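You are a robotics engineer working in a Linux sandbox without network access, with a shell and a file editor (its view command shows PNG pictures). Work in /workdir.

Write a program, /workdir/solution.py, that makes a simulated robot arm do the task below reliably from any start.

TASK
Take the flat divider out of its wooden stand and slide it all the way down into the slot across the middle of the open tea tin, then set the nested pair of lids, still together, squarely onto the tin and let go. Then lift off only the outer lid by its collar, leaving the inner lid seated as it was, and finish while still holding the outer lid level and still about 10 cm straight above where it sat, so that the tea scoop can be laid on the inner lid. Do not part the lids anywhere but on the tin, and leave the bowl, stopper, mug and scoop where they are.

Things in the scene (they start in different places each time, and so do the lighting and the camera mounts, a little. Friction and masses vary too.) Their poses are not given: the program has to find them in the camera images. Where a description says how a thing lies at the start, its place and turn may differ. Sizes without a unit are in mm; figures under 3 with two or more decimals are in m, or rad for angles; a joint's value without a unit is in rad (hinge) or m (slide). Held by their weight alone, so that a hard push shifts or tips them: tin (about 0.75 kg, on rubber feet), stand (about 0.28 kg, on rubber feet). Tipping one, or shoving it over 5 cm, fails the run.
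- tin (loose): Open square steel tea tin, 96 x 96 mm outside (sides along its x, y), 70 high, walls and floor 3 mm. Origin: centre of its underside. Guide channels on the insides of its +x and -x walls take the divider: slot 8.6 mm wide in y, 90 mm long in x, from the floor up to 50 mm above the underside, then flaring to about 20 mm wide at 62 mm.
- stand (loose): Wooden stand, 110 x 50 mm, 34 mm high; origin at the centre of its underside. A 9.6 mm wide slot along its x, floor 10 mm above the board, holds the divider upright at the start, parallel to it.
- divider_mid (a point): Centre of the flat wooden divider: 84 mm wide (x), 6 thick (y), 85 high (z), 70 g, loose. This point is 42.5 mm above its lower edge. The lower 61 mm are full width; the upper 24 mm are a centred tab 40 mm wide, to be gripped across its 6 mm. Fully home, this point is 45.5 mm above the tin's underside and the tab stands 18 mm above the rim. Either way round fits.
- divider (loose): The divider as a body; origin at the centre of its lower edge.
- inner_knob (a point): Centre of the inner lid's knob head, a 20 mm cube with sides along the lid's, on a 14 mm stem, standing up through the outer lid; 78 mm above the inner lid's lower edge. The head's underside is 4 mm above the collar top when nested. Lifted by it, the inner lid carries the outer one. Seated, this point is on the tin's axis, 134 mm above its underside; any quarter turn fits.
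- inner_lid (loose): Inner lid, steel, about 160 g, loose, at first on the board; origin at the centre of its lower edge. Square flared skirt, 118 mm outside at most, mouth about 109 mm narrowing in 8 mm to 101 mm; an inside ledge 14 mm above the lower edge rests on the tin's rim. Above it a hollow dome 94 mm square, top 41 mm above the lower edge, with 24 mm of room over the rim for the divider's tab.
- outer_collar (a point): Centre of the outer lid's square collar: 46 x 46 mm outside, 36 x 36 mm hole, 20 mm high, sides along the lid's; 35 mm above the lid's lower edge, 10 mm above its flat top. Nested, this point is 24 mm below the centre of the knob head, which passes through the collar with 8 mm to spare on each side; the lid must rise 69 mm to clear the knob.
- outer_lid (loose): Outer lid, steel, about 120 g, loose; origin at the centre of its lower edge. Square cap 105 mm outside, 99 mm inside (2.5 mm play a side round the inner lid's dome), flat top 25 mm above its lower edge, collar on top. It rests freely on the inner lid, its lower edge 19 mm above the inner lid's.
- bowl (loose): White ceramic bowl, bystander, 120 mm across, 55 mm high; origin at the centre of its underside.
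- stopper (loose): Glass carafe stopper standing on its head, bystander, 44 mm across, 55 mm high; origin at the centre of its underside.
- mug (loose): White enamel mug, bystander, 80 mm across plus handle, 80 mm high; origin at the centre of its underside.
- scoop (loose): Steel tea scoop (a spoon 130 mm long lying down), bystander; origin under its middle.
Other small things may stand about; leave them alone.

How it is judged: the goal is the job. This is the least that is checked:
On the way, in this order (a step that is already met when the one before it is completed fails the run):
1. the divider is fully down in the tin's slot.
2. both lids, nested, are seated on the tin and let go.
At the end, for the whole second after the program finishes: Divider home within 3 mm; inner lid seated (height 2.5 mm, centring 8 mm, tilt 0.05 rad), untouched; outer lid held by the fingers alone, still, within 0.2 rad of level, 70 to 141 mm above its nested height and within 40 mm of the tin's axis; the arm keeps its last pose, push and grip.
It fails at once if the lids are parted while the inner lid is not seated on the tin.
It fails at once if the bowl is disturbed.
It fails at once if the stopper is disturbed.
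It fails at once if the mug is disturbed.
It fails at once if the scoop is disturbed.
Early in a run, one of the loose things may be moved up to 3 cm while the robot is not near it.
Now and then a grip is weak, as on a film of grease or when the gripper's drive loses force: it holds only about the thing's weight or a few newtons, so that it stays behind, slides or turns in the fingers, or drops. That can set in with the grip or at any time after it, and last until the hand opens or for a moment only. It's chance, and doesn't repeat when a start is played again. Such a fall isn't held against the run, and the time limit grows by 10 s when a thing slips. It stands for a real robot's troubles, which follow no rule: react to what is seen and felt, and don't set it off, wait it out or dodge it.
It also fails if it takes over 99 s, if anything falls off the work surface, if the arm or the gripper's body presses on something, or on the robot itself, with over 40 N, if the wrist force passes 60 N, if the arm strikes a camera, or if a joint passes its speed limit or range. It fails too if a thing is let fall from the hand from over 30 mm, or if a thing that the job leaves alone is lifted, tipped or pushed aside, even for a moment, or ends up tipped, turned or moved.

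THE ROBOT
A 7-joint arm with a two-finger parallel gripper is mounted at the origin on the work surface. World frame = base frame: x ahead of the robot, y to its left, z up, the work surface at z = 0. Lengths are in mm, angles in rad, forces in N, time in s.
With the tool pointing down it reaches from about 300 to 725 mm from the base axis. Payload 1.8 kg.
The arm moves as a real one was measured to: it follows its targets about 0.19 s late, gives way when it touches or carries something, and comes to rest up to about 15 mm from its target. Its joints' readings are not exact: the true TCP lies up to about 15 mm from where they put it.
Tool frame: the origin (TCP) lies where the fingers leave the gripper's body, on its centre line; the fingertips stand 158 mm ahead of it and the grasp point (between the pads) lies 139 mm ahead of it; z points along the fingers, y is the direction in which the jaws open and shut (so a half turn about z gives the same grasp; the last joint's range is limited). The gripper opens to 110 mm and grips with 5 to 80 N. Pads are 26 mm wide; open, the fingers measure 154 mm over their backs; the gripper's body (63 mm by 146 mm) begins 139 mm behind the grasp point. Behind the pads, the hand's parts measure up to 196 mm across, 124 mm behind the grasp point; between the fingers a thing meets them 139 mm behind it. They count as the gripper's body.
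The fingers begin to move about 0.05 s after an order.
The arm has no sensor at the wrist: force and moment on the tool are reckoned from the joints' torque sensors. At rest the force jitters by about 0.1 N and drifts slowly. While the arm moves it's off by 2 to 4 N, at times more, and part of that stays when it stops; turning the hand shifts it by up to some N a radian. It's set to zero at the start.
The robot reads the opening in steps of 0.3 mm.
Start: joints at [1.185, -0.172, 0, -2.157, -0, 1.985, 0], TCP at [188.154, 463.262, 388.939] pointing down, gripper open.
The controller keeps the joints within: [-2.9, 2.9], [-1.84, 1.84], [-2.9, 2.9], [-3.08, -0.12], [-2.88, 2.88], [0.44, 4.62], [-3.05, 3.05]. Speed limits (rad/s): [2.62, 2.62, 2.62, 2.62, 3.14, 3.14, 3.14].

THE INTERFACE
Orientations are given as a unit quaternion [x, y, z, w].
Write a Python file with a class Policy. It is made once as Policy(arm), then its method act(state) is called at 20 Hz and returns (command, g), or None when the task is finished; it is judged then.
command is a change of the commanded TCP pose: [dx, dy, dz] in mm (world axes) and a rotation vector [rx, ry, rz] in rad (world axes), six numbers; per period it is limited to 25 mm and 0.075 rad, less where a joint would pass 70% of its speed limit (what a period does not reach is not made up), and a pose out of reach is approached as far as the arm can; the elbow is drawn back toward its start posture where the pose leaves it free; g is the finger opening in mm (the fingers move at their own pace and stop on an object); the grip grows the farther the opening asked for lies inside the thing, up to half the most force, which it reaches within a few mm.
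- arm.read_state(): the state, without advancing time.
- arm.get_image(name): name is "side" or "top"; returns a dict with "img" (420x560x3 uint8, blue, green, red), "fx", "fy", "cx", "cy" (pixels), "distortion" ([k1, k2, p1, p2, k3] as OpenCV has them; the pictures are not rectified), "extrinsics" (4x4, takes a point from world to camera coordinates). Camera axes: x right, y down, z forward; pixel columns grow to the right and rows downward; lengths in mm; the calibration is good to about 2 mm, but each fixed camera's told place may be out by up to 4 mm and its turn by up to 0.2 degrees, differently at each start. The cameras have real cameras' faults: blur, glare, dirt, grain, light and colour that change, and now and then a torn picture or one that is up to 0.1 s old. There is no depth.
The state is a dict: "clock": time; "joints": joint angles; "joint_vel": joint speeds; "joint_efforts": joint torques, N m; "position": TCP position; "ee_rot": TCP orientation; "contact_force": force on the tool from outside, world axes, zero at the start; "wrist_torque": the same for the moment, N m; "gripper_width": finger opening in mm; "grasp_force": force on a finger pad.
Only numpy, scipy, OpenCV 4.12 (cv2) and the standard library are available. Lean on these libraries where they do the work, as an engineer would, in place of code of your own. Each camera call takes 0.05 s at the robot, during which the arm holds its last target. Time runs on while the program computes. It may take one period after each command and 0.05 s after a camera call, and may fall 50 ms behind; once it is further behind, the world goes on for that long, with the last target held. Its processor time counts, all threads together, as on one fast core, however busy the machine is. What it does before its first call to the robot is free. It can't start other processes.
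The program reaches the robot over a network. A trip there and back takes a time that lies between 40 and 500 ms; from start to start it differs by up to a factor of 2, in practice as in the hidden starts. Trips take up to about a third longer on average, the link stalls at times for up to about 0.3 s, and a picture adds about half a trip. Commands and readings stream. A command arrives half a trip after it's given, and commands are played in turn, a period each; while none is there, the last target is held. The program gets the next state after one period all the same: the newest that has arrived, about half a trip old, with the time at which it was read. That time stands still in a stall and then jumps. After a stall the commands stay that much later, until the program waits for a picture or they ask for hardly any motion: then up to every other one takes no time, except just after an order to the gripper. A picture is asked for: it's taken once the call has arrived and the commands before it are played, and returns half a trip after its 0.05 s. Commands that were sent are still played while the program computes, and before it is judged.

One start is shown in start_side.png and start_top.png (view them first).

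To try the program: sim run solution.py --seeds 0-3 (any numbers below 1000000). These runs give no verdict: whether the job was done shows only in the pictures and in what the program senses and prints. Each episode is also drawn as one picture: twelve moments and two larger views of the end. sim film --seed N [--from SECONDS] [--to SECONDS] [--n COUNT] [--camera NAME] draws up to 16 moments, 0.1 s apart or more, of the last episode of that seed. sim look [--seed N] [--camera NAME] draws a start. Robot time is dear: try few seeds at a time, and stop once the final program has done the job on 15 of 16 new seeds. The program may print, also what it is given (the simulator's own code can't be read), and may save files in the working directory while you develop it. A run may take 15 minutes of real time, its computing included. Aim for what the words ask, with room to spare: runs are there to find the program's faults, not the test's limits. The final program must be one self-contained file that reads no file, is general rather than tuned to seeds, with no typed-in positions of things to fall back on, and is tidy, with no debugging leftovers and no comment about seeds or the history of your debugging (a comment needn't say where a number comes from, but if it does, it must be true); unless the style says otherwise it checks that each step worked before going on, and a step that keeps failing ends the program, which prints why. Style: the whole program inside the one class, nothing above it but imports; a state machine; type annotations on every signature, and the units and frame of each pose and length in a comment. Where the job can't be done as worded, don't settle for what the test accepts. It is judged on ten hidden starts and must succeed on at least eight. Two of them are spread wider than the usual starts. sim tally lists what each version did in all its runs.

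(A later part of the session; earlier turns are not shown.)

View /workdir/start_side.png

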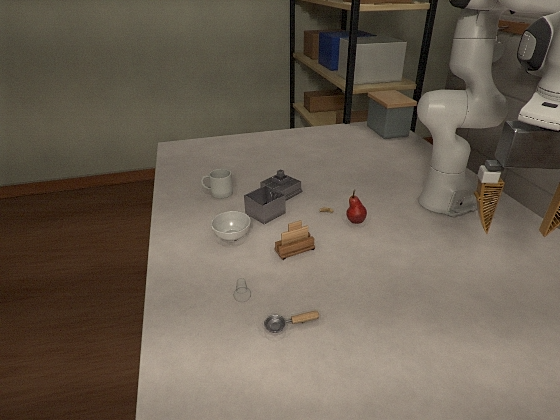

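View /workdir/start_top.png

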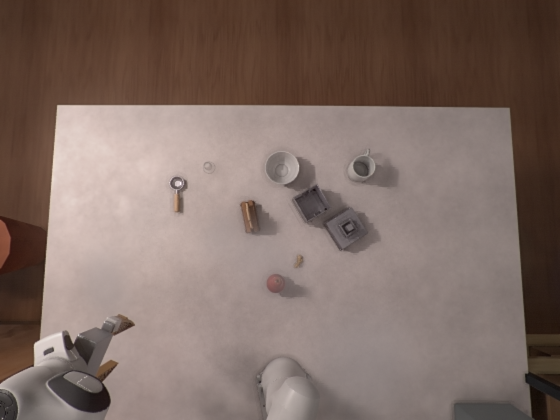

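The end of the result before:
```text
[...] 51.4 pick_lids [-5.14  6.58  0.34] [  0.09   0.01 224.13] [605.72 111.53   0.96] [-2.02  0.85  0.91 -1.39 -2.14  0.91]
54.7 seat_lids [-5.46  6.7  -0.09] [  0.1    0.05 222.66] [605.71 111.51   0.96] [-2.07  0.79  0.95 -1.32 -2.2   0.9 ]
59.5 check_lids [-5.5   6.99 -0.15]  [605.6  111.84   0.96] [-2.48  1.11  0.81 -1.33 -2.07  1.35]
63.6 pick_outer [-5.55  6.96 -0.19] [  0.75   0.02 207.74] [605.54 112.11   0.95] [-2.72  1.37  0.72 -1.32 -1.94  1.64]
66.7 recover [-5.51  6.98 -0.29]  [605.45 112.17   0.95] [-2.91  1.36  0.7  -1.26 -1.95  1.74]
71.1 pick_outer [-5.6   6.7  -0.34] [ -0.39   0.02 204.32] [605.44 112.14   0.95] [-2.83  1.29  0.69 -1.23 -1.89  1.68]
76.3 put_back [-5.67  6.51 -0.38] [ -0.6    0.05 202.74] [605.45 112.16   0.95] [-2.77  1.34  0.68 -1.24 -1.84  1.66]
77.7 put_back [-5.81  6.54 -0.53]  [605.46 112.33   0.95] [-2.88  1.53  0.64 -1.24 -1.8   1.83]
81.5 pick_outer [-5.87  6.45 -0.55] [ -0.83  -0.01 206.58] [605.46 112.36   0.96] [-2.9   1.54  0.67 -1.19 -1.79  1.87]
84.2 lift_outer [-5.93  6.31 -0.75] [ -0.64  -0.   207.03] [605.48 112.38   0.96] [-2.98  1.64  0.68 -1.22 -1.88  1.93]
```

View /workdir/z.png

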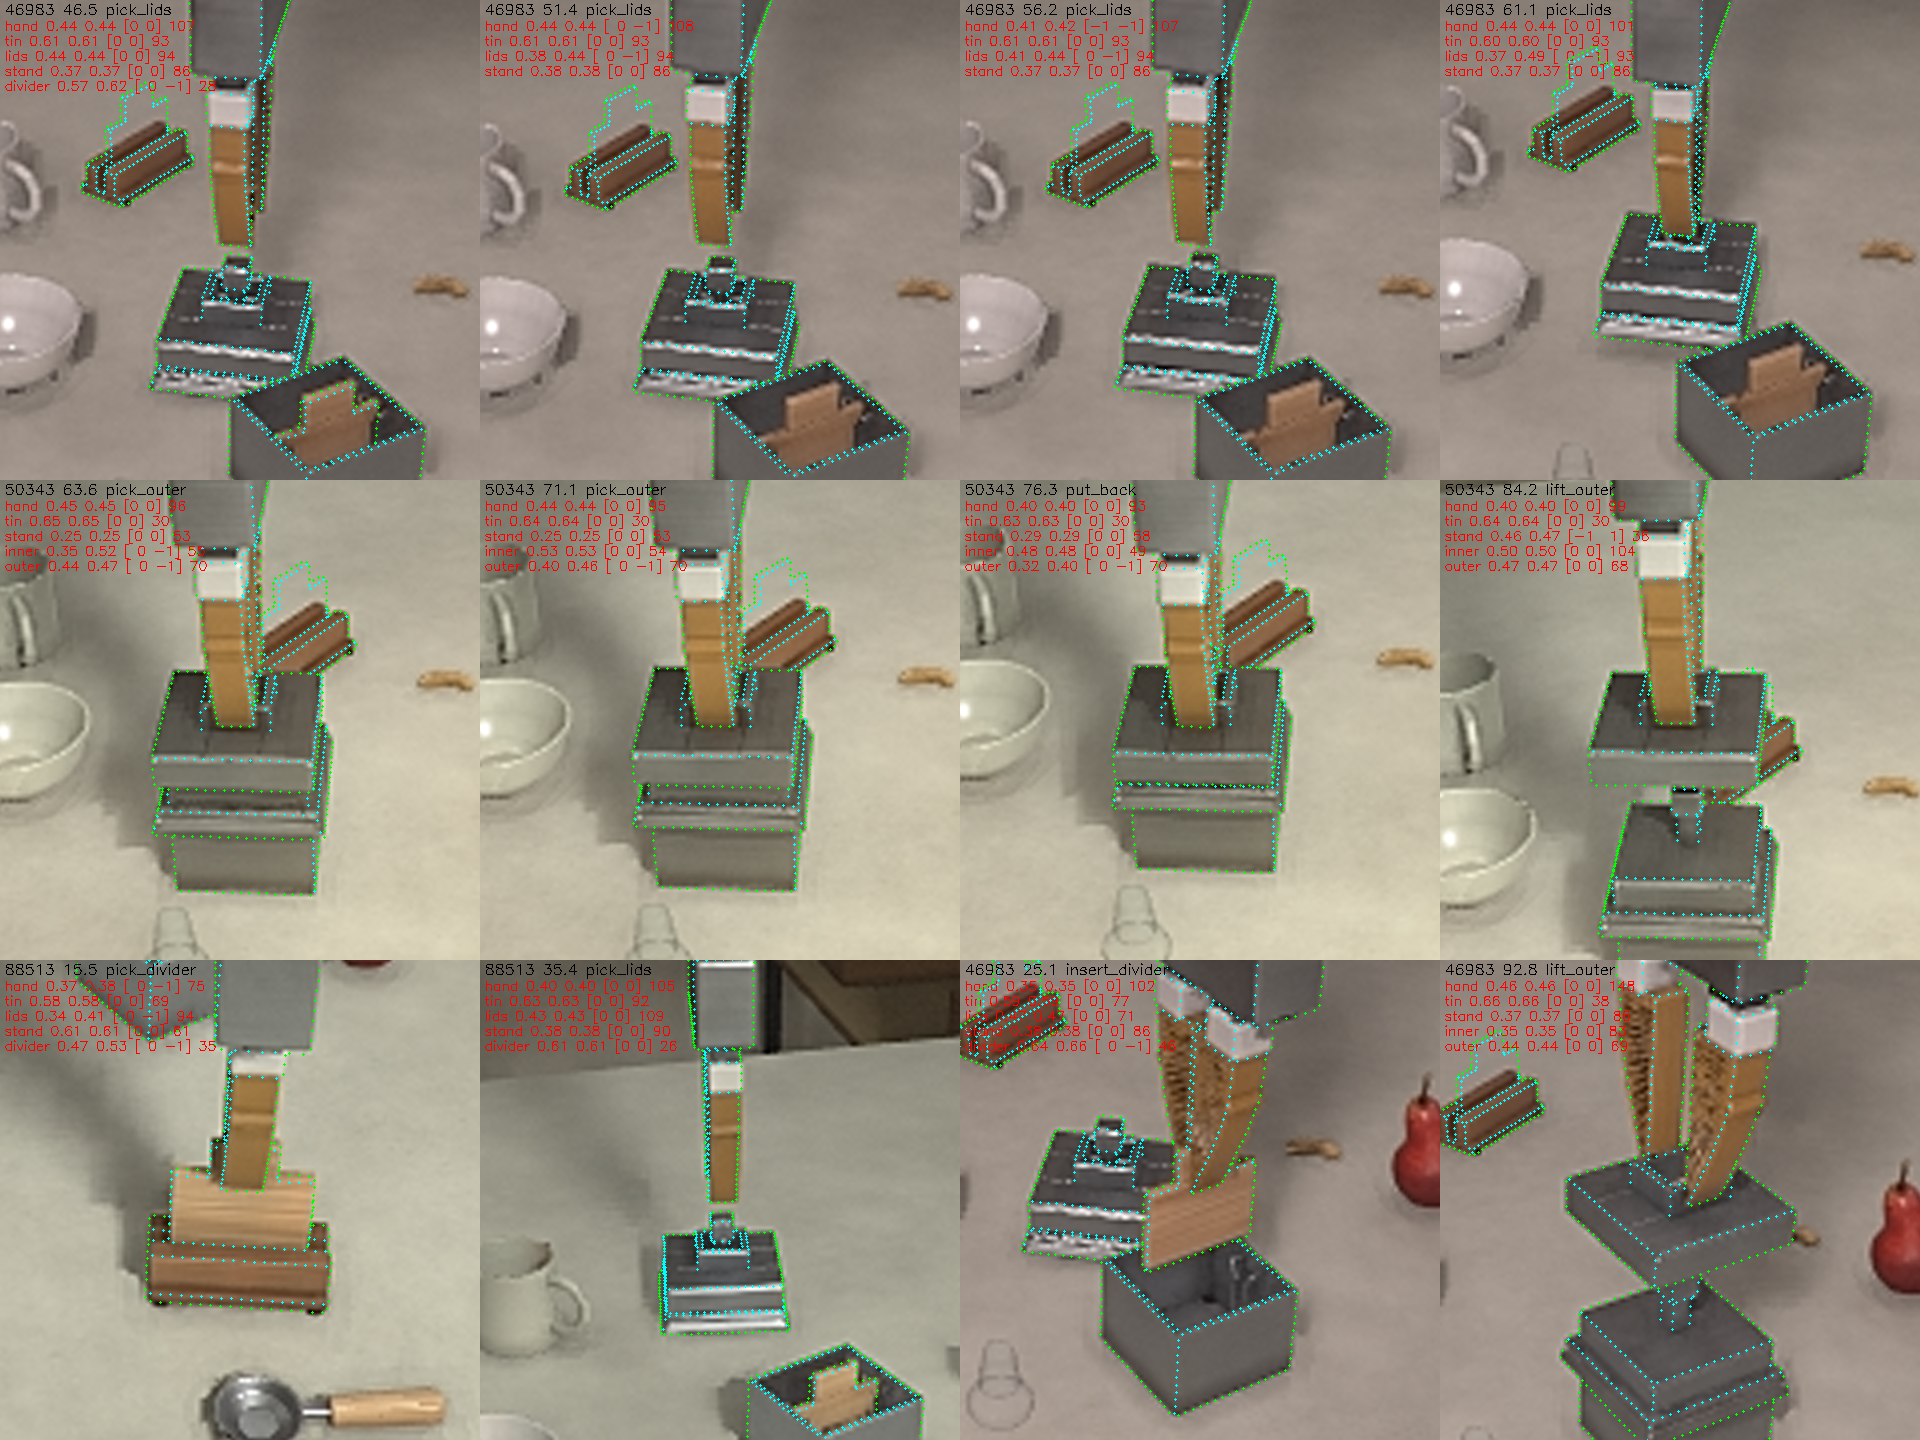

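```bash
cd /workdir && wc solution.py && sed -n 1,420p solution.py
```

```bash
cd /workdir && sed -n 421,1200p solution.py
```

```text
  888  6211 51639 solution.py
from collections import Counter, deque
from typing import Any, Generator, Optional

import cv2
import numpy as np
from numpy.typing import ArrayLike
from scipy import fft
from scipy.spatial import ConvexHull
from scipy.spatial.transform import Rotation


class Policy:
    """Puts the divider into the tea tin, seats the nested lids and lifts the outer lid off.

    State machine: survey, calibrate, pick_divider, insert_divider, pick_lids, seat_lids,
    lift_outer, done; recover is entered when a thing is lost from the hand. Each state is a
    generator that yields one command per period and returns the name of the next state.

    One Kalman filter holds the errors of the joint readings and of the cameras and the poses of
    the things. It is fed by matching the outlines of the things and of the hand to the pictures.

    Lengths are in mm, angles in rad, forces in N, times in s. A pose is a 4x4 matrix and a twist
    is a shift and a rotation vector; both are in the world frame unless a comment names another.
    """

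    Steps = Generator[np.ndarray, None, Any]

    PERIOD = 0.05
    MAX_TRIES = 6
    # Per joint: offset along x (mm), offset along z (mm), quarter turns about x (modified DH).
    LINKS = ((0, 333, 0), (0, 0, -1), (0, 316, 1), (82.5, 0, 1), (-82.5, 384, -1), (0, 0, 1), (88, 0, 1))
    TCP_OFFSET = 190.5  # mm along z of the last joint's frame
    FINGERTIP = 158.0  # mm along z of the tool frame
    # The arm's give: joint springs (N m/rad), tool springs (N/m, N m/rad), joint friction (N m).
    JOINT_SPRINGS = np.diag([40.0, 30, 50, 25, 35, 25, 10])
    TOOL_SPRINGS = np.diag([400.0, 400, 400, 15, 15, 15])
    FRICTION = np.array([0.48, 1.0, 0.48, 0.88, 0.74, 0.68, 0.35])
    LOADS = {None: 1.7, "divider": 2.4, "lids": 4.45, "outer": 2.9}  # N under which the arm sags, by thing held
    ELBOW_PULL = 0.3  # 1/s, rate at which the controller draws joint 3 back to zero
    TO_SI = np.array([1e-3, 1e-3, 1e-3, 1, 1, 1])  # twist in mm and rad -> m and rad
    LEVER = np.array([1, 1, 1, 200, 200, 200])  # twist -> mm at the far end of a held thing

    CLEARANCE = 130.0  # mm, world z of the lowest point of hand or load while travelling
    WORKSPACE = ((500.0, 0.0), (250.0, 480.0))  # mm, world xy: centre and half size of the area searched
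    # Hand poses that show the fingers to both cameras: TCP (mm, world), yaw, tilt (world axes).
    SHOW_POSES = (((420, 290, 330), 1.2, (-0.45, 0, 0)), ((440, -130, 330), 0.3, (0, -0.6, 0)))
    RIM = 70.0  # mm, z in the tin frame
    HOMES = {"divider": 3.0, "lids": 56.0, "inner": 56.0}  # mm, z of the origins in the tin frame
    LIFT = 100.0  # mm, world z, of the outer lid above where it sat
    TEST_LIFT = 15.0  # mm, world z, at which a new grip is checked
    AIMS = ((0, 0), (3.5, 0), (-3.5, 0), (0, 5), (0, -5))  # mm, tin frame xy, tried in turn after hitting the rim
    FIRM = 15.0  # N on a pad
    SEATED = (1.5, 1.5, 2.0, 0.015, 0.015, 0.015)  # deviations of the twist of a thing just set down
    CREEP = (0.7, 0, 2.0, 0, 0.01, 0)  # deviations of the twist of a thing carried in the fingers, tool axes
    # Per thing: z of the fingertips in its frame, width gripped, opening on approach (all mm).
    GRIPS = {"divider": (53.0, 6.0, 36.0), "lids": (67.5, 20.0, 50.0), "outer": (49.0, 46.0, 72.0)}
    # Per thing on the board: world z of its origin and of its plainest outline (mm).
    RESTS = {"tin": (1.0, 71.0), "lids": (0.0, 44.0), "stand": (10.0, 10.0)}
    WOODEN = ("stand", "divider", "hand")  # warmer in colour than the board
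    GOOD_MATCH, FAIR_MATCH = 0.28, 0.18  # scores that find a thing anew, and that confirm it where it was
    # Filter state: joint errors, then one twist per camera and thing (tool axes while it is held).
    SLOTS = {"joints": slice(0, 7), **{name: slice(7 + 6 * i, 13 + 6 * i) for i, name in enumerate(
        ("side", "top", "tin", "stand", "divider", "lids", "inner", "outer"))}}

    def __init__(self, arm: Any) -> None:
        cv2.setNumThreads(1)
        self.arm = arm
        self.shapes = self._build_shapes()
        self.est = np.zeros(55)
        self.cov = np.diag(np.r_[[0.008] * 7, ([2.5] * 3 + [0.002] * 3) * 2, np.ones(36)] ** 2)
        self.anchors: dict[str, np.ndarray] = {}  # pose per thing that its twist in the filter adds to
        self.held: Optional[str] = None
        self.lost = ""
        self.in_hand = np.eye(4)  # pose of the held thing when it was gripped, tool frame
        self.taken_from = np.eye(4)  # pose of the held thing when it was gripped
        self.lifting = False  # whether the held thing is still straight above that place
        self.rim_hits = 0
        self.opening = 110.0  # mm, ordered
        self.tries: Counter = Counter()
        self.trouble = ""
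        self.state = arm.read_state()
        self.sent = self._hand()  # TCP pose that the commands so far add up to
        self.path = deque([self.sent] * 14, maxlen=14)  # wanted TCP poses of the last periods
        self.trim = np.zeros(6)  # twist, integral of the pose error
        self.lean = np.zeros(7)  # share of each joint's friction that is being made up for
        self.steps = self._enter("survey")

    def act(self, state: dict) -> Optional[tuple[np.ndarray, float]]:
        self.state = state
        if self.held and state["grasp_force"] < 1 and state["gripper_width"] < self.opening + 1.2:
            self.steps = self._enter(self._lose(self.held, f"the {self.held} slipped out of the fingers"))
        elif self.held and self.lifting and state["grasp_force"] < self.FIRM:
            self.steps = self._enter(self._retry("put_back", f"the grip on the {self.held} has weakened"))
        while self.steps is not None:
            try:
                return next(self.steps), self.opening
            except StopIteration as end:
                self.steps = self._enter(end.value)
        return None

    # ------------------------------------------------------------------ states

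    def _enter(self, name: str) -> Optional[Steps]:
        self.tries[name] += 1
        if name == "done":
            print("Done: divider home, inner lid seated, outer lid held above it.")
        elif name == "failed" or self.tries[name] > self.MAX_TRIES:
            print(f"Giving up: {self.trouble}.")
        else:
            return getattr(self, "_state_" + name)()
        return None

    def _retry(self, name: str, trouble: str) -> str:
        """Reports what went wrong and passes on the name of the state that deals with it."""
        self.trouble = trouble
        print(f"{self.state['clock']:.1f} s: {trouble}")
        return name

    def _lose(self, name: str, trouble: str) -> str:
        """Forgets where a thing is and calls for the search for it."""
        self.lost, self.held = name, None
        self.anchors.pop(name, None)
        return self._retry("recover", trouble)

    def _state_survey(self) -> Steps:
        """Finds the things and tells which walls of the tin carry the channels."""
        if self.tries["survey"] > 1:
            yield from self._show(self.tries["survey"] % 2)
        views = self._take_views("side", "top")
        self.anchors.clear()
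        for name, (height, level) in self.RESTS.items():
            poses = self._candidates(name, self._pose((0, 0, height)), level, views[1:], *self.WORKSPACE)
            if not self._adopt(name, poses, 4, self._resting_spread(6, 0.08), views):
                return self._retry("survey", f"the {name} was not found")
        self._update(views, list(self.RESTS))
        self._update(views, ["hand"])
        evidence = sum(self._channel_evidence(view) for view in views)
        if abs(evidence) < 0.4:
            return self._retry("survey", "the tin's channels were not seen")
        if evidence < 0:
            self.anchors["tin"] = self.anchors["tin"] @ self._pose(turn=(0, 0, np.pi / 2))
        self._restart_path()
        return "calibrate"

    def _state_calibrate(self) -> Steps:
        """Shows the fingers to both cameras, which pins down the errors of the joint readings."""
        self.opening = 80.0
        for index in range(len(self.SHOW_POSES)):
            yield from self._show(index)
            if "hand" not in (yield from self._look("side", "top")):
                return self._retry("calibrate", "the fingers were not seen")
        return "pick_divider"

    def _state_pick_divider(self) -> Steps:
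        source = "divider" if "divider" in self.anchors else "stand"
        yield from self._hover("divider", source)
        if source not in (yield from self._look("side", "top")):
            return self._lose("divider", "the divider is not where it was")
        if not (yield from self._grip("divider", source)):
            return self._retry("pick_divider", "no firm grip on the divider")
        self.shapes["stand"] = self.shapes["empty stand"]
        if not (yield from self._test_lift()):
            return self._retry("put_back", "the divider slides in the fingers")
        return "insert_divider"

    def _state_insert_divider(self) -> Steps:
        if not (yield from self._bring_over_tin(self.RIM + 20)):
            return self._retry("insert_divider", "the divider and the tin were not both seen")
        if not (yield from self._lower_into_tin(self.RIM - 9)):
            return self._retry("insert_divider", "the divider did not go down the slot")
        yield from self._release(self._seat("divider"), 28)
        return "pick_lids"

    def _state_pick_lids(self) -> Steps:
        yield from self._hover("lids", "lids")
        if "lids" not in (yield from self._look("side", "top")):
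            return self._lose("lids", "the lids are not where they were")
        if "divider" in self.anchors and not self._is_seated("divider"):
            return self._retry("pick_divider", "the divider is not home")
        self.anchors.pop("divider", None)
        if not (yield from self._grip("lids", "lids")):
            return self._retry("pick_lids", "no firm grip on the knob")
        if not (yield from self._test_lift()):
            return self._retry("put_back", "the knob slides in the fingers")
        return "seat_lids"

    def _state_seat_lids(self) -> Steps:
        if not (yield from self._bring_over_tin(self.RIM + 30)):
            return self._retry("seat_lids", "the lids and the tin were not both seen")
        if not (yield from self._lower_into_tin(self.RIM - 2)):
            return self._retry("seat_lids", "the lids did not go down over the rim")
        yield from self._release(self._seat("lids"), self.GRIPS["outer"][2])
        return "check_lids"

    def _state_check_lids(self) -> Steps:
        """The lids may be parted only once they are seen to sit on the tin by themselves."""
        yield from self._hold(0.6)
        if "lids" not in (yield from self._look("side")):
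            return self._lose("lids", "the lids are not on the tin")
        if not self._is_seated("lids"):
            return self._retry("pick_lids", "the lids are not seated")
        for name in ("inner", "outer"):
            self._place(name, self._seat("lids"), self.SEATED)
        del self.anchors["lids"]
        return "pick_outer"

    def _state_pick_outer(self) -> Steps:
        if not (yield from self._grip("outer", "outer")):
            return self._retry("pick_outer", "no firm grip on the collar")
        if not (yield from self._test_lift()):
            return self._retry("put_back", "the collar slides in the fingers")
        return "lift_outer"

    def _state_lift_outer(self) -> Steps:
        goal = self._level(self.taken_from, self._seat("inner")[2, 3] + self.LIFT)
        yield from self._glide(goal @ np.linalg.inv(self.in_hand), 50)
        yield from self._hold(0.5)
        self._loosen("outer", self.CREEP)
        seen = yield from self._look("side")
        if "outer" not in seen or self._has_slid():
            return self._retry("put_back", "the outer lid has moved in the fingers")
        if "inner" not in seen or not self._is_seated("inner"):
            return self._retry("failed", "the inner lid is no longer seen seated")
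        yield from self._hold(0.1)
        return "done"

    def _state_put_back(self) -> Steps:
        """Lowers a badly held thing to where it was taken from, to grip it anew."""
        name, self.lifting = self.held, False
        yield from self._glide(self.taken_from @ np.linalg.inv(self.in_hand), 45, force_limit=9)
        yield from self._hold(0.4)
        self._restart_path()
        yield from self._look("side")
        if name == "divider" and self._where(name)[2, 3] > self.taken_from[2, 3] + 15:
            return self._retry("insert_divider", "the divider missed the stand's slot and stays in the hand")
        yield from self._release(self.taken_from, self.GRIPS[name][2])
        yield from self._hold(0.3)
        yield from self._look("side")
        return "pick_" + name

    def _state_recover(self) -> Steps:
        """Finds a thing that was lost and takes the job up where that leaves it."""
        name = self.lost
        if name == "outer":
            self.opening = self.GRIPS[name][2]
            yield from self._glide(self._raised(10), 50)
            yield from self._hold(0.6)
            self._place(name, self._seat("inner"), self.SEATED)
            return "pick_outer" if name in (yield from self._look("side")) else "failed"
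        yield from self._glide(self._raised(max(self.SHOW_POSES[0][0][2] - self.path[-1][2, 3], 10)), 130)
        self.opening = 80.0
        yield from self._show(int(self.path[-1][1, 3] > 80))
        views = self._take_views("side", "top")
        poses = [self._where("tin") @ self._pose((0, 0, self.HOMES[name]))]
        if name == "lids":
            spots = self._candidates(name, np.eye(4), self.RESTS[name][1], views, *self.WORKSPACE)
            poses += [spot for spot in spots if np.linalg.norm((spot - poses[0])[:2, 3]) > 90]
        else:
            poses += [self._where("stand")]
        if not self._adopt(name, poses, 2, (4, 4, 1, 0.03, 0.03, 0.05), views):
            return self._retry("recover", f"the {name} cannot be found in a pose to pick up")
        self._update(views, [name])
        return "pick_" + name

    # ------------------------------------------------------------------ handling

    def _show(self, index: int) -> Steps:
        position, yaw, tilt = self.SHOW_POSES[index]
        yield from self._glide(self._pose(position, tilt) @ self._pose(turn=(0, 0, yaw)) @ self._pose(turn=(np.pi, 0, 0)))
        yield from self._hold(0.45, steer=True)

    def _facing(self, pose: np.ndarray, name: str, heading: Optional[np.ndarray] = None) -> np.ndarray:
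        """Of the poses in which a thing looks the same, the one whose x is nearest heading (world xy).

        The default heading is one that suits the wrist.
        """
        if heading is None:
            heading = self.path[-1][:2, 0] + 0.8 * pose[:2, 3] / np.linalg.norm(pose[:2, 3])
        options = [pose @ self._pose(turn=(0, 0, angle)) for angle in np.arange(0, 6.2, self._symmetry(name))]
        return options[int(np.argmax([option[:2, 0] @ heading for option in options]))]

    @staticmethod
    def _symmetry(name: str) -> float:
        return np.pi if name in ("stand", "divider") else np.pi / 2

    def _grip_pose(self, name: str, source: str, above: float = 0.0) -> np.ndarray:
        """TCP pose for gripping name, which shares its frame with source, backed off by above (mm)."""
        pose = self._facing(self._where(source), name)
        if self._tilt(pose) < 0.08:
            pose = self._level(pose, pose[2, 3])
        return pose @ self._pose((0, 0, self.GRIPS[name][0] + self.FINGERTIP + above), (np.pi, 0, 0))

    def _hover(self, name: str, source: str) -> Steps:
        yield from self._travel(self._grip_pose(name, source, 50), self.GRIPS[name][2])
        yield from self._hold(0.45, steer=True)

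    def _test_lift(self) -> Steps:
        """Lifts the held thing a little; returns whether it is seen to have come along."""
        yield from self._glide(self._raised(self.TEST_LIFT), 25)
        yield from self._hold(0.3)
        yield from self._look("side")
        return not self._has_slid()

    def _grip(self, name: str, source: str) -> Steps:
        """Goes down round the thing and closes on it; returns whether it is firmly between the pads."""
        _, width, self.opening = self.GRIPS[name]
        start, goal = self.path[-1], self._grip_pose(name, source)
        depth = (np.linalg.inv(start) @ goal)[2, 3]
        above = goal @ self._pose((0, 0, -depth))
        if np.linalg.norm(self._twist(above, start) * self.LEVER) > 8:
            yield from self._glide(above)
        if (yield from self._glide(goal, 55, force_limit=10)):
            yield from self._settle((2.0, 1.2, 1.5))
            yield from self._move_fingers(width - 15, 90)
            yield from self._hold(0.55)
            if max(width - 5, 2) < self.state["gripper_width"] < width + 2 and self.state["grasp_force"] > self.FIRM:
                self._take_over(name, source)
                return True
            yield from self._move_fingers(self.GRIPS[name][2], 90)
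        yield from self._glide(above, 80)
        return False

    def _has_slid(self) -> bool:
        slip = self._twist(self._local_pose(self.held), self.in_hand)
        return slip[2] > 4 or abs(slip[4]) > 0.08

    def _take_over(self, name: str, source: str) -> None:
        """Ties the thing to the hand. The jaws have squared it and centred it along the tool's y.

        Its other errors in the hand are those of its resting pose less those of the hand, so that
        seeing it in the hand calibrates the arm further.
        """
        frames = self._chain(self.state["joints"] + self.est[:7])
        pose, link = self._body(source, self.state["joints"])
        link[:, :7] -= self._jacobian(frames, pose[:3, 3])
        link = np.diag([1, 0, 1, 0, 1, 0]) @ np.kron(np.eye(2), frames[7, :3, :3].T) @ link
        shared, own = link @ self.cov, link @ self.cov @ link.T
        local = np.linalg.inv(frames[7]) @ pose
        pitch = np.arctan2(-local[0, 2], -local[2, 2])
        self.in_hand = self._pose((local[0, 3], 0, local[2, 3]), (0, pitch, 0)) @ self._pose(turn=(np.pi, 0, 0))
        self.held, self.lifting, self.taken_from, slot = name, True, frames[7] @ self.in_hand, self.SLOTS[name]
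        self._place(name, self.in_hand, (0.6, 0.3, 0.5, 0.004, 0.006, 0.004))
        shared[:, slot] = own + self.cov[slot, slot]
        self.cov[slot], self.cov[:, slot] = shared, shared.T
        self._restart_path()

    def _over_tin(self, height: float) -> np.ndarray:
        """TCP pose that puts the held thing's origin on the tin's axis, at height (mm, tin frame)."""
        aim = self._pose((*self.AIMS[self.rim_hits % len(self.AIMS)], height))
        return self._facing(self._where("tin"), self.held) @ aim @ np.linalg.inv(self._local_pose(self.held))

    def _height_in_tin(self, name: str) -> float:
        return float(self._where(name)[2, 3] - self._where("tin")[2, 3])

    def _seat(self, name: str) -> np.ndarray:
        """Pose of the thing, put level at its home height in the tin."""
        return self._level(self._where(name), self._where("tin")[2, 3] + self.HOMES[name])

    def _is_seated(self, name: str) -> bool:
        offset = (np.linalg.inv(self._where("tin")) @ self._where(name))[:3, 3] - (0, 0, self.HOMES[name])
        return np.linalg.norm(offset[:2]) < 9 and abs(offset[2]) < 5 and self._tilt(self._where(name)) < 0.08

    def _bring_over_tin(self, height: float) -> Steps:
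        """Carries the held thing over the tin; returns whether both were seen there."""
        yield from self._travel(self._over_tin(height))
        yield from self._hold(0.45, steer=True)
        self._loosen(self.held, self.CREEP)
        return {self.held, "tin"} <= (yield from self._look("side"))

    def _lower_into_tin(self, guided: float) -> Steps:
        """Lowers the held thing home; below guided (mm, z in the tin frame) it is pushed harder."""
        start, home = self.path[-1], self.HOMES[self.held]
        yield from self._glide(self._over_tin(self.RIM + 7), 45)
        yield from self._settle((1.0, 1.5, 4.0))
        rest, end = self.state["contact_force"][2], self._over_tin(home)[2, 3]
        while (left := self.path[-1][2, 3] - end) > -4:
            height = self._height_in_tin(self.held)
            if self.state["contact_force"][2] - rest > (8 if height > guided else 16):
                break
            speed = 45 if 12 < left < 45 and height < guided else 22
            yield self._servo(self._raised(-speed * self.PERIOD), steer=height > self.RIM + 1)
        else:
            yield from self._hold(0.55)
        self._restart_path()
        if self._height_in_tin(self.held) < home + 8:
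            self.rim_hits = 0
            return True
        self.rim_hits += self._height_in_tin(self.held) > guided - 2
        yield from self._glide(self._raised(start[2, 3] - self.path[-1][2, 3]), 50)
        return False

    def _release(self, pose: np.ndarray, opening: float) -> Steps:
        """Takes the load off the arm and lets go of the held thing, which is expected to rest at pose."""
        self._place(self.held, pose, self.SEATED)
        self.held, self.lean[:] = None, 0
        yield from self._hold(0.15)
        yield from self._move_fingers(opening, 70)

    # ------------------------------------------------------------------ motion

    def _servo(self, wanted: np.ndarray, steer: bool = True) -> np.ndarray:
        """One command toward the wanted TCP pose; with steer off the arm is left to give way.

        Each joint's friction is made up for in the direction in which it has to move. The
        readings are late, so the error is taken against the nearest of the earlier wanted poses.
        """
        frames = self._chain(self.state["joints"] + self.est[:7])
        jacobian = self._jacobian(frames, frames[7, :3, 3]) * self.TO_SI[:, None]
        inverse = np.linalg.pinv(jacobian) * self.TO_SI
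        advance = inverse @ self._twist(wanted, self.path[-1])
        swing = np.linalg.svd(jacobian)[2][6]
        advance -= swing / swing[2] * self.state["joints"][2] * self.ELBOW_PULL * self.PERIOD
        self.path.append(wanted)
        self.lean += advance / 0.001
        if steer and np.linalg.norm(self._twist(wanted, self.path[0]) * self.LEVER) < 60:
            errors = np.array([self._twist(self.path[i], frames[7]) for i in range(9)]) * self.LEVER
            error = errors[np.linalg.norm(errors, axis=1).argmin()]
            behind, stuck = inverse @ (error / self.LEVER), abs(self.state["joint_vel"]) < 0.004
            self.lean += stuck * (behind - behind.clip(-7e-4, 7e-4)) / 0.012
            self.trim += 0.9 * self.PERIOD * error.clip(-4, 4) / self.LEVER
```

```text
        self.lean = self.lean.clip(-1, 1)
        springs = jacobian.T @ self.TOOL_SPRINGS @ jacobian + self.JOINT_SPRINGS
        give = jacobian @ np.linalg.solve(springs, self.FRICTION * self.lean + self.LOADS[self.held] * jacobian[2]) / self.TO_SI
        misreading = self._twist(self._chain(self.state["joints"])[7], frames[7])
        command = self._twist(self._moved(wanted, give + self.trim + misreading), self.sent)
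        command /= max(1, np.linalg.norm(command[:3]) / 24.9, np.linalg.norm(command[3:]) / 0.074)
        self.sent = self._moved(self.sent, command)
        return command

    def _restart_path(self) -> None:
        """Makes the pose that the hand has now the wanted one."""
        self.path.extend([self._hand()] * self.path.maxlen)

    def _raised(self, rise: float) -> np.ndarray:
        """The wanted TCP pose, rise (mm) higher along world z."""
        return self._pose((0, 0, rise)) @ self.path[-1]

    def _glide(self, goal: np.ndarray, speed: float = 300.0, force_limit: float = np.inf) -> Steps:
        """Moves straight to the TCP pose at a mean speed (mm/s); returns False if it met something."""
        start, rest = self.path[-1], self.state["contact_force"]
        twist = self._twist(goal, start)
        length, angle = np.linalg.norm(twist[:3]), np.linalg.norm(twist[3:])
        duration = max(length / speed, np.sqrt(length / 250), angle / 0.9, (length / 400 + angle) / 1.35)
        for share in np.linspace(0, 1, int(duration / self.PERIOD) + 2)[1:]:
            if np.linalg.norm(self.state["contact_force"] - rest) > force_limit:
                return False
            yield self._servo(self._moved(start, twist * share ** 2 * (3 - 2 * share)))
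        return True

    def _travel(self, goal: np.ndarray, opening: Optional[float] = None) -> Steps:
        """Goes to the TCP pose over the top of everything, and sets the opening (mm) on the way."""
        level = self.CLEARANCE + (self._local_pose(self.held)[2, 3] if self.held else self.FINGERTIP)
        if np.linalg.norm(self._twist(goal, self.path[-1])[[0, 1, 5]] * self.LEVER[[0, 1, 5]]) > 20:
            if self.path[-1][2, 3] < level:
                yield from self._glide(self._raised(level - self.path[-1][2, 3]), 100)
            self.lifting, self.opening = False, opening or self.opening
            yield from self._glide(self._pose((0, 0, max(level - goal[2, 3], 0))) @ goal)
        self.lifting = False
        yield from self._glide(goal, 100)

    def _hold(self, duration: float, steer: bool = False) -> Steps:
        for _ in range(round(duration / self.PERIOD)):
            yield self._servo(self.path[-1], steer)

    def _settle(self, tolerance: ArrayLike) -> Steps:
        """Steers until the spot just ahead of the fingertips is within tolerance (mm, tool axes) of its goal."""
        calm = 0
        for _ in range(50):
            miss = self.path[-1][:3, :3].T @ (self.path[-1] - self._hand())[:3] @ (0, 0, 185, 1)
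            calm = calm + 1 if (abs(miss) < tolerance).all() else 0
            if calm == 3:
                return
            yield self._servo(self.path[-1])

    def _move_fingers(self, opening: float, speed: float) -> Steps:
        """Ramps the ordered opening (mm) at speed (mm/s) while the arm stands."""
        start, opening = self.state["gripper_width"], max(opening, 0)
        for step in np.linspace(start, opening, int(abs(opening - start) / speed / self.PERIOD) + 2)[1:]:
            self.opening = float(step)
            yield from self._hold(self.PERIOD)

    # ------------------------------------------------------------------ geometry

    @staticmethod
    def _pose(position: ArrayLike = (0, 0, 0), turn: ArrayLike = (0, 0, 0)) -> np.ndarray:
        pose = np.eye(4)
        pose[:3, :3], pose[:3, 3] = cv2.Rodrigues(np.array(turn, float))[0], position
        return pose

    def _moved(self, pose: np.ndarray, twist: ArrayLike) -> np.ndarray:
        """The pose, shifted and turned about its own origin."""
        moved = self._pose(pose[:3, 3] + twist[:3], twist[3:])
        moved[:3, :3] = moved[:3, :3] @ pose[:3, :3]
        return moved

    @staticmethod
    def _twist(goal: np.ndarray, start: np.ndarray) -> np.ndarray:
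        return np.concatenate([(goal - start)[:3, 3], Rotation.from_matrix(goal[:3, :3] @ start[:3, :3].T).as_rotvec()])

    def _level(self, pose: np.ndarray, height: float) -> np.ndarray:
        """The pose without its tilt, at a height (mm, world z)."""
        return self._pose((*pose[:2, 3], height), (0, 0, np.arctan2(pose[1, 0], pose[0, 0])))

    @staticmethod
    def _tilt(pose: np.ndarray) -> float:
        return float(np.arccos(pose[2, 2].clip(-1, 1)))

    @staticmethod
    def _apply(pose: np.ndarray, points: ArrayLike) -> np.ndarray:
        return np.asarray(points, float) @ pose[:3, :3].T + pose[:3, 3]

    def _chain(self, joints: np.ndarray) -> np.ndarray:
        """Poses of the seven joints and of the TCP."""
        pose, frames = np.eye(4), []
        for (reach, rise, sa), angle in zip(self.LINKS, joints):
            ca, c, s = 1 - abs(sa), np.cos(angle), np.sin(angle)
            pose = pose @ [[c, -s, 0, reach], [s * ca, c * ca, -sa, -rise * sa], [s * sa, c * sa, ca, rise * ca], [0, 0, 0, 1]]
            frames.append(pose)
        return np.array(frames + [pose @ self._pose((0, 0, self.TCP_OFFSET))])

    @staticmethod
    def _jacobian(frames: np.ndarray, point: np.ndarray) -> np.ndarray:
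        """Twist at the point (mm, world) per rad of each joint."""
        axes = frames[:7, :3, 2]
        return np.hstack([np.cross(axes, point - frames[:7, :3, 3]), axes]).T

    # ------------------------------------------------------------------ shapes

    @staticmethod
    def _box(x: ArrayLike, y: ArrayLike, z: ArrayLike) -> np.ndarray:
        """Corners (mm) of a box; x and y are ranges or half sizes, z is a range."""
        x, y = [(-size, size) if np.isscalar(size) else size for size in (x, y)]
        return np.array([(a, b, c) for a in x for b in y for c in z], float)

    def _ring(self, outer: float, inner: float, z: ArrayLike) -> list[np.ndarray]:
        """Four walls of a square tube, by its half sizes (mm)."""
        return [wall for s in (-1, 1) for wall in
                (self._box(outer, (s * inner, s * outer), z), self._box((s * inner, s * outer), inner, z))]

    def _build_shapes(self) -> dict[str, dict]:
        """Convex parts in mm. Stand (with the divider in it): divider frame. All lids: inner lid frame."""
        box = self._box
        divider = [box(42, 3, (0, 61)), box(20, 3, (61, 85))]
        outer = [box(52.5, 52.5, (19, 44))] + self._ring(23, 18, (44, 64))
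        inner = [np.vstack([box(58, 58, (0,)), box(53.5, 53.5, (9,))]), box(53.5, 53.5, (9, 17)),
                 box(47, 47, (17, 41)), box(7, 7, (41, 68)), box(10, 10, (68, 88))]
        stand = [box(55, 25, (-7, 0)), box(55, (4.8, 17), (0, 24)), box(55, (-17, -4.8), (0, 24))]
        parts = {"tin": self._ring(48, 45, (0, self.RIM)) + [box(45, 45, (0, 3))], "stand": stand + divider,
                 "empty stand": stand, "divider": divider, "lids": inner + outer, "inner": inner, "outer": outer}
        return {name: self._sample_edges(convex) for name, convex in parts.items()}

    def _hand_shape(self, opening: float) -> dict:
        """Fingers, their mounts and the gripper's body as the cameras see them (mm, tool frame)."""
        profile = ((0, 35.5), (40.5, 35.5), (37, 75), (24.5, 110), (13.3, 135), (3, 158), (0, 158))
        finger = np.array([(x, y, z) for x in (-12.2, 12.2) for y, z in profile])
        mount = self._box(14, (12.5, 41.7), (14.4, 39.6))
        jaws = [(part + (0, opening / 2, 0)) * (1, s, 1) for part in (finger, mount) for s in (-1, 1)]
        return self._sample_edges(jaws + [self._box(23.5, 72.6, (-72.3, 0))])

    @staticmethod
    def _sample_edges(parts: list[np.ndarray]) -> dict:
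        """Points every 6 mm along the sharp edges of a union of convex parts, and the parts' planes."""
        hulls, rows = [ConvexHull(part) for part in parts], []
        for index, hull in enumerate(hulls):
            for i, j in zip(*np.nonzero(hull.neighbors > np.arange(len(hull.neighbors))[:, None])):
                one, two = hull.equations[i, :3], hull.equations[hull.neighbors[i, j], :3]
                if one @ two < 0.9:
                    a, b = hull.points[np.delete(hull.simplices[i], j)]
                    length = np.linalg.norm(b - a)
                    count = int(length / 6)
                    shares = (np.arange(count)[:, None] + 0.5) / max(count, 1)
                    common = np.tile([*(b - a) / length, *one, *two, index], (count, 1))
                    rows.append(np.hstack([a + shares * (b - a), common]))
        rows = np.concatenate(rows)
        planes = [np.unique(hull.equations.round(6), axis=0) for hull in hulls]
        for index, plane in enumerate(planes):
            buried = (rows[:, :3] @ plane[:, :3].T + plane[:, 3]).max(1) < 0.01
            rows = rows[~buried | (rows[:, 12] == index)]
        return {"points": rows[:, :3], "along": rows[:, 3:6], "faces": rows[:, 6:12].reshape(-1, 2, 3),
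                "planes": np.concatenate(planes), "parts": np.cumsum([0] + [len(plane) for plane in planes[:-1]])}

    @staticmethod
    def _blocked(shape: dict, points: np.ndarray, eye: np.ndarray) -> np.ndarray:
        """Whether the shape lies between each point and the eye (mm, the shape's frame)."""
        planes = shape["planes"]
        depth = points @ planes[:, :3].T + planes[:, 3] + 0.05
        slope = (eye - points) @ planes[:, :3].T + 1e-9
        enter = np.maximum.reduceat(np.where(slope < 0, -depth / slope, 0), shape["parts"], axis=1)
        leave = np.minimum.reduceat(np.where(slope > 0, -depth / slope, 1), shape["parts"], axis=1)
        return (enter.clip(0) < leave).any(1)

    # ------------------------------------------------------------------ the filter

    def _hand(self) -> np.ndarray:
        """TCP pose, corrected for the errors of the joint readings."""
        return self._chain(self.state["joints"] + self.est[:7])[7]

    def _local_pose(self, name: str) -> np.ndarray:
        """Pose of a thing: in the tool frame while it is held, else in the world frame."""
        return self._moved(self.anchors[name], self.est[self.SLOTS[name]])

    def _where(self, name: str) -> np.ndarray:
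        return self._body(name, self.state["joints"])[0]

    def _body(self, name: str, joints: np.ndarray) -> tuple[np.ndarray, np.ndarray]:
        """Pose of a thing or the hand, and its twist per unit of each filter state."""
        jacobian = np.zeros((6, len(self.est)))
        if name not in ("hand", self.held):
            jacobian[:, self.SLOTS[name]] = np.eye(6)
            return self._local_pose(name), jacobian
        frames = self._chain(joints + self.est[:7])
        pose = frames[7]
        if name != "hand":
            jacobian[:, self.SLOTS[name]] = np.kron(np.eye(2), pose[:3, :3])
            pose = pose @ self._local_pose(name)
        jacobian[:, :7] = self._jacobian(frames, pose[:3, 3])
        return pose, jacobian

    def _place(self, name: str, pose: np.ndarray, spread: ArrayLike) -> None:
        """Starts a thing afresh at a pose (see _local_pose), with the deviations of its twist."""
        slot = self.SLOTS[name]
        self.anchors[name] = pose
        self.est[slot] = self.cov[slot] = self.cov[:, slot] = 0
        self._loosen(name, spread)

    def _loosen(self, name: str, spread: ArrayLike) -> None:
        """Adds to the deviations of a slot of the filter."""
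        self.cov[self.SLOTS[name], self.SLOTS[name]] += np.diag(np.square(spread))

    @staticmethod
    def _resting_spread(shift: float, yaw: float) -> tuple[float, ...]:
        return shift, shift, 0.1, 0.001, 0.001, yaw

    def _update(self, views: list[dict], names: list[str]) -> set[str]:
        """Iterated Kalman update from the outlines of the named bodies; returns those that were seen."""
        jobs = []
        for view in views:
            for name in names:
                pose, jacobian = self._body(name, view["joints"])
                edges = self._visible(name, pose, view)
                rows = self._pixel_rows(view, pose, jacobian, np.repeat(pose[None, :3, 3], 2, 0), np.eye(2))
                reach = int(np.clip(np.ceil(3 * np.sqrt(np.diag(rows @ self.cov @ rows.T).max())), 1, 9))
                score, shift, _ = self._match(name, edges, pose, view, reach)
                if score > self.FAIR_MATCH + 0.02:
                    jobs.append((view, name, {key: value[edges["outline"]] for key, value in edges.items()}, shift))
        prior = self.est.copy()
        for sweep, window in enumerate((1.5, 1.2, 0.8, 0.6)):
            info, pull = np.zeros_like(self.cov), np.zeros_like(self.est)
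            for view, name, edges, shift in jobs:
                rows, misfit, weight, normal = self._measure(view, name, edges, shift * (sweep == 0), window)
                # All points of one outline share an error of about 0.15 pixels.
                shared = np.linalg.inv((normal.T * weight) @ normal + np.eye(2) / 0.15 ** 2)
                gain = rows.T * weight
                gain = gain - gain @ normal @ shared @ (normal.T * weight)
                info += gain @ rows
                pull += gain @ (misfit + rows @ (self.est - prior))
            posterior = np.linalg.solve(np.eye(len(prior)) + self.cov @ info, self.cov)
            self.est = prior + posterior @ pull
        self.cov = (posterior + posterior.T) / 2
        return {name for _, name, _, _ in jobs}

    def _pixel_rows(self, view: dict, pose: np.ndarray, jacobian: np.ndarray, points: np.ndarray,
                    normal: np.ndarray) -> np.ndarray:
        """Pixels that each point (mm, world) of a body moves along its normal per unit of each filter state."""
        flow = self._project(view, points[:, None] + np.eye(3)) - self._project(view, points)[:, None]
        push = np.einsum("nkj,nj->nk", flow, normal)
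        rows = np.hstack([push, np.cross(points - pose[:3, 3], push)]) @ jacobian
        rows[:, self.SLOTS[view["name"]]] = -np.hstack([push, np.cross(points - self._camera(view)[:3, 3], push)])
        return rows

    def _measure(self, view: dict, name: str, edges: dict, shift: np.ndarray, window: float) -> tuple[np.ndarray, ...]:
        """Finds the picture's edge beside each outline point: rows, misfits (pixels), weights, normals."""
        pose, jacobian = self._body(name, view["joints"])
        pixels, normal = self._image_edges(edges, pose, view)
        steps = np.arange(-10, 11) * 0.25
        probes = (pixels + shift)[:, None] + steps[:, None] * normal[:, None]
        across, along = self._contrast(view, probes, normal, cv2.INTER_CUBIC)
        left, mid, right = across[:, :-2], across[:, 1:-1], across[:, 2:]
        clarity = (mid - along[:, 1:-1]).clip(0) / (mid + 6)
        merit = ((mid > left) & (mid >= right)) * clarity / (1 + (steps[1:-1] / window) ** 2) ** 2
        pick = np.arange(len(merit)), merit.argmax(1)
        fine = (right - left)[pick] / np.maximum((2 * mid - left - right)[pick], 1e-6) / 8
        misfit = steps[1:-1][pick[1]] + fine.clip(-0.25, 0.25) + normal @ shift
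        rows = self._pixel_rows(view, pose, jacobian, self._apply(pose, edges["points"]), normal)
        return rows, misfit, merit[pick] * edges["slant"] / 0.4 ** 2, normal

    # ------------------------------------------------------------------ looking

    def _look(self, *cameras: str) -> Steps:
        """Brings the filter up to date; returns the bodies accounted for. What has moved is looked at again."""
        for _ in range(3):
            views = self._take_views(*cameras)
            self._loosen("joints", [3e-4] * 7)
            before, findings = self._hand(), {name: self._check(name, views) for name in self.anchors}
            present = [name for name in findings if findings[name] != "missing"]
            matched = self._update(views, ["hand"] + present)
            correction = self._twist(self._hand(), before)
            self.path.extend([self._moved(pose, correction) for pose in self.path])
            yield from self._hold(self.PERIOD)
            if "moved" not in findings.values():
                break
        return matched.union(present)

    def _take_views(self, *cameras: str) -> list[dict]:
        views = []
        for camera in cameras:
            picture = self.arm.get_image(camera)
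            self.state = self.arm.read_state()
            views.append(self._view(camera, picture))
        return views

    def _view(self, camera: str, picture: dict) -> dict:
        image = cv2.GaussianBlur(picture["img"].astype(np.float32), (0, 0), 0.6)
        colour = cv2.cvtColor(image, cv2.COLOR_BGR2YCrCb) * np.float32([1, 2, 2])
        return dict(picture, name=camera, colour=colour, joints=np.array(self.state["joints"]),
                    warmth=100 * np.log((image[..., 2] + 10) / (image[..., 0] + 10)),
                    slopes=[cv2.Scharr(colour, cv2.CV_32F, dx, 1 - dx, scale=1 / 32) for dx in (1, 0)],
                    hand=self._hand_shape(self.state["gripper_width"]))

    def _rate(self, name: str, pose: np.ndarray, views: list[dict], reach: int) -> tuple[float, float]:
        """How well a thing at the pose matches the views, and how many outline points that rests on."""
        scores, _, weights = zip(*(self._match(name, self._visible(name, pose, view), pose, view, reach) for view in views))
        return float(np.dot(scores, weights) / (sum(weights) + 1e-9)), float(sum(weights))

    def _check(self, name: str, views: list[dict]) -> str:
        """Tells whether a thing is "there", has "moved" (it is then started afresh) or is "missing"."""
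        pose = self._where(name)
        here, support = self._rate(name, pose, views, 0)
        if support < 20 or (here > 0.35 and self._rate(name, pose, views, 3)[0] < here + 0.05):
            return "there"
        near = self._rate(name, pose, views, 1)[0]
        if self._adopt(name, *self._whereabouts(name, views), views, near + 0.05):
            return "moved"
        if near > here + 0.05:
            self._loosen(name, self.CREEP if name == self.held else self._resting_spread(1.5, 0.01))
        return "there" if near > self.FAIR_MATCH else "missing"

    def _adopt(self, name: str, poses: list[np.ndarray], reach: int, spread: ArrayLike, views: list[dict],
               to_beat: float = 0.0) -> bool:
        """Starts the thing afresh at the best matching of the poses, if that one is good enough."""
        ratings = [self._rate(name, pose, views, reach) for pose in poses]
        scores = [score * min(1, support / 20) for score, support in ratings]
        if max(scores) < max(self.GOOD_MATCH, to_beat):
            return False
        parent = self._hand() if name == self.held else np.eye(4)
        self._place(name, np.linalg.inv(parent) @ poses[int(np.argmax(scores))], spread)
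        return True

    def _whereabouts(self, name: str, views: list[dict]) -> tuple[list[np.ndarray], int, ArrayLike]:
        """Poses that a thing may have got to, the pixels to search round them, and their deviations."""
        pose = self._where(name)
        if name == self.held:
            pad = self._pose((0, 0, self.GRIPS[name][0] + 10))
            poses = [self._pose((0, 0, -sag)) @ pose @ pad @ self._pose(turn=(0, pitch, 0)) @ np.linalg.inv(pad)
                     for pitch in np.linspace(-0.5, 0.5, 9) for sag in (-20, 0, 20)]
            return poses, 4, (5, 0.3, 6, 0.004, 0.08, 0.004)
        if name not in self.RESTS or pose[2, 3] > 20:
            return [self._pose((0, 0, rise)) @ pose for rise in range(0, 50, 6)], 1, (2, 2, 4, 0.05, 0.05, 0.03)
        height, level = self.RESTS[name]
        found = self._candidates(name, self._pose((0, 0, height)), level, views, pose[:2, 3], (50, 50))
        return [self._facing(spot, name, pose[:2, 0]) for spot in found], 1, self._resting_spread(5, 0.08)

    def _candidates(self, name: str, rest: np.ndarray, level: float, views: list[dict],
                    centre: ArrayLike, half: ArrayLike) -> list[np.ndarray]:
        """Likely poses of a thing that lies as rest does, by the votes of its edges at world z = level.

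        The area searched is centre +- half (mm, world xy).
        """
        shape, cell = self.shapes[name], 4.0
        points, along = self._apply(rest, shape["points"]), shape["along"] @ rest[:3, :3].T
        flat = (abs(points[:, 2] - level) < 0.1) & (abs(along[:, 2]) < 0.1)
        spots, headings = points[flat, :2] @ (1, 1j), along[flat, :2] @ (1, 1j)
        margin = int(abs(spots).max() / cell) + 2
        xs, ys = (c + np.arange(-h - margin * cell, h + margin * cell, cell) for c, h in zip(centre, half))
        grid = np.dstack([*np.meshgrid(xs, ys), np.full((len(ys), len(xs)), level)])
        field = np.zeros(grid.shape[:2], np.complex64)  # edge strength at twice the edge's angle
        for view in views:
            source = view["warmth" if name in self.WOODEN else "colour"]
            plan = cv2.remap(source, np.float32(self._project(view, grid)), None, cv2.INTER_LINEAR)
            slope = (cv2.Scharr(plan, cv2.CV_32F, 1, 0) + 1j * cv2.Scharr(plan, cv2.CV_32F, 0, 1)) / 32
            square = np.atleast_3d(slope ** 2).sum(2)
            field -= square / (abs(square) + 9)
        size = [fft.next_fast_len(n) for n in field.shape]
        spectrum, yaws, votes = fft.fft2(field, size), np.arange(0, self._symmetry(name) - 0.01, np.pi / 36), []
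        for spin in np.exp(1j * yaws):
            kernel, at = np.zeros(size, np.complex64), spots * spin / cell + margin * (1 + 1j)
            np.add.at(kernel, (at.imag.round().astype(int), at.real.round().astype(int)), (headings * spin) ** 2)
            votes.append(fft.ifft2(spectrum * fft.fft2(kernel).conj()).real)
        votes = np.array(votes)[:, :len(ys) - 2 * margin, :len(xs) - 2 * margin]
        best = votes.max(0)
        peaks = np.argwhere(best == cv2.dilate(best, np.ones((5, 5))))
        return [self._pose((xs[col + margin], ys[row + margin], 0), (0, 0, yaws[votes[:, row, col].argmax()])) @ rest
                for row, col in peaks[np.argsort(-best[tuple(peaks.T)])[:8]]]

    def _channel_evidence(self, view: dict) -> float:
        """Texture at the middle of the tin's x walls over that of its y walls, as a log ratio."""
        pose = self._where("tin")
        eye = self._apply(np.linalg.inv(pose), self._camera(view)[:3, 3])
        spots = np.array([(x, y, z) for x in (-41, -38, 38, 41) for y in range(-14, 15, 2) for z in (54, 61)], float)
        texture = []  # the spots are in mm, tin frame
        for order in ([0, 1, 2], [1, 0, 2]):
            points, along = spots[:, order], np.array([0, 1, 0])[order]
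            seen = ~self._blocked(self.shapes["tin"], points - (0, 0, 5), eye)
            seen &= self._in_sight(view, self._apply(pose, points), "tin")
            if seen.sum() < 20:
                return 0.0
            pixels, normal = self._image_edges({"points": points[seen], "along": along}, pose, view)
            texture.append(np.linalg.norm(self._contrast(view, pixels[:, None], normal)[1]) / np.sqrt(seen.sum()))
        return float(np.log(texture[0] / texture[1]))

    # ------------------------------------------------------------------ pictures

    def _camera(self, view: dict) -> np.ndarray:
        return self._moved(np.linalg.inv(view["extrinsics"]), self.est[self.SLOTS[view["name"]]])

    def _project(self, view: dict, points: np.ndarray) -> np.ndarray:
        """Pixels of points (mm, world), for any array shape and without projectPoints' costly Jacobian."""
        local = self._apply(np.linalg.inv(self._camera(view)), points)
        x, y = local[..., 0] / local[..., 2], local[..., 1] / local[..., 2]
        k1, k2, p1, p2, k3 = view["distortion"]
        r2 = x * x + y * y
        gain = 1 + r2 * (k1 + r2 * (k2 + r2 * k3)) + 2 * (p1 * y + p2 * x)
        return np.stack([view["fx"] * (x * gain + p2 * r2) + view["cx"], view["fy"] * (y * gain + p1 * r2) + view["cy"]], -1)

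    def _in_sight(self, view: dict, points: np.ndarray, owner: str) -> np.ndarray:
        """Whether points (mm, world) are in the picture and not behind the arm or another body."""
        eye, pixels = self._camera(view)[:3, 3], self._project(view, points)
        seen = ((pixels > 4) & (pixels < np.array(view["img"].shape[1::-1]) - 5)).all(1)
        # The arm as a row of balls of 68 mm radius; offsets are in mm, forearm frame and tool frame.
        frames = self._chain(view["joints"] + self.est[:7])
        knots = frames[[1, 3, 4, 6], :3, 3]
        balls = np.vstack([*np.linspace(knots[:-1], knots[1:], 8), self._apply(frames[4], [(0, 70, -150), (0, 60, -50)]),
                           self._apply(frames[7], [(0, 0, -240), (0, 0, -140), (35, 35, -120)])]) - eye
        ranges = np.linalg.norm(points - eye, axis=1)[:, None]
        depth = (points - eye) / ranges @ balls.T
        seen &= ~((np.square(balls).sum(1) - depth ** 2 < 68 ** 2) & (depth < ranges)).any(1)
        for other in {"hand", *self.anchors} - {owner}:
            back = np.linalg.inv(self._body(other, view["joints"])[0])
            seen &= ~self._blocked(self.shapes.get(other, view["hand"]), self._apply(back, points), self._apply(back, eye))
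        return seen

    def _visible(self, name: str, pose: np.ndarray, view: dict) -> dict:
        """Edge points of a body that the camera sees (mm, the body's frame), and which lie on its outline."""
        shape = self.shapes.get(name, view["hand"])
        eye = self._apply(np.linalg.inv(pose), self._camera(view)[:3, 3])
        facing = np.einsum("nkj,nj->nk", shape["faces"], eye - shape["points"]) > 0
        keep = np.flatnonzero(facing.any(1))
        keep = keep[~self._blocked(shape, shape["points"][keep], eye)]
        keep = keep[self._in_sight(view, self._apply(pose, shape["points"][keep]), name)]
        points, along = shape["points"][keep], shape["along"][keep]
        rays = (points - eye) / np.linalg.norm(points - eye, axis=1)[:, None]
        across = np.cross(rays, along)
        slant = np.linalg.norm(across, axis=1)
        outward = np.sign(np.einsum("nkj,nj->n", shape["faces"][keep], across))[:, None]
        beside = points + 300 * rays + 0.5 * outward * across / slant[:, None]
        outline = ~facing[keep].all(1) & ~self._blocked(shape, beside, eye)
        return {"points": points, "along": along * outward, "outline": outline, "slant": slant}

    def _image_edges(self, edges: dict, pose: np.ndarray, view: dict) -> tuple[np.ndarray, np.ndarray]:
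        """Pixels and outward unit normals of edge points."""
        pixels = self._project(view, self._apply(pose, edges["points"]))
        tangent = self._project(view, self._apply(pose, edges["points"] + edges["along"])) - pixels
        return pixels, tangent[:, ::-1] * (-1, 1) / (np.linalg.norm(tangent, axis=1)[:, None] + 1e-9)

    @staticmethod
    def _contrast(view: dict, probes: np.ndarray, normal: np.ndarray, method: int = cv2.INTER_LINEAR) -> list[np.ndarray]:
        """Colour slope across and along each edge, at its row of probes (pixels)."""
        dx, dy = (cv2.remap(slope, np.float32(probes), None, method) for slope in view["slopes"])
        nx, ny = np.float32(normal).T[..., None, None]
        return [np.sqrt(np.einsum("nkc,nkc->nk", slope, slope)) for slope in (dx * nx + dy * ny, dx * ny - dy * nx)]

    def _match(self, name: str, edges: dict, pose: np.ndarray, view: dict, reach: int) -> tuple[float, np.ndarray, float]:
        """Best score of the edges shifted by up to reach pixels, that shift, and the edges' weight."""
        weight = edges["slant"] * np.where(edges["outline"], 1, 0.3)
        if weight[edges["outline"]].sum() < 10:
            return 0.0, np.zeros(2), 0.0
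        pixels, normal = self._image_edges(edges, pose, view)
        shifts = np.mgrid[-reach:reach + 1, -reach:reach + 1].reshape(2, -1).T
        probes = pixels[:, None] + shifts
        across, along = self._contrast(view, probes, normal)
        merit = (across - along) / (across + along + 6)
        if name in self.WOODEN:
            inside, outside = (cv2.remap(view["warmth"], np.float32(probes + step * normal[:, None]), None, cv2.INTER_LINEAR)
                               for step in (-1.5, 1.5))
            rise = (inside - outside) * edges["outline"][:, None]
            merit = 0.6 * merit + 0.6 * rise / (abs(rise) + 10)
        scores = weight @ merit / weight.sum()
        return float(scores.max()), shifts[scores.argmax()], float(weight.sum())
```

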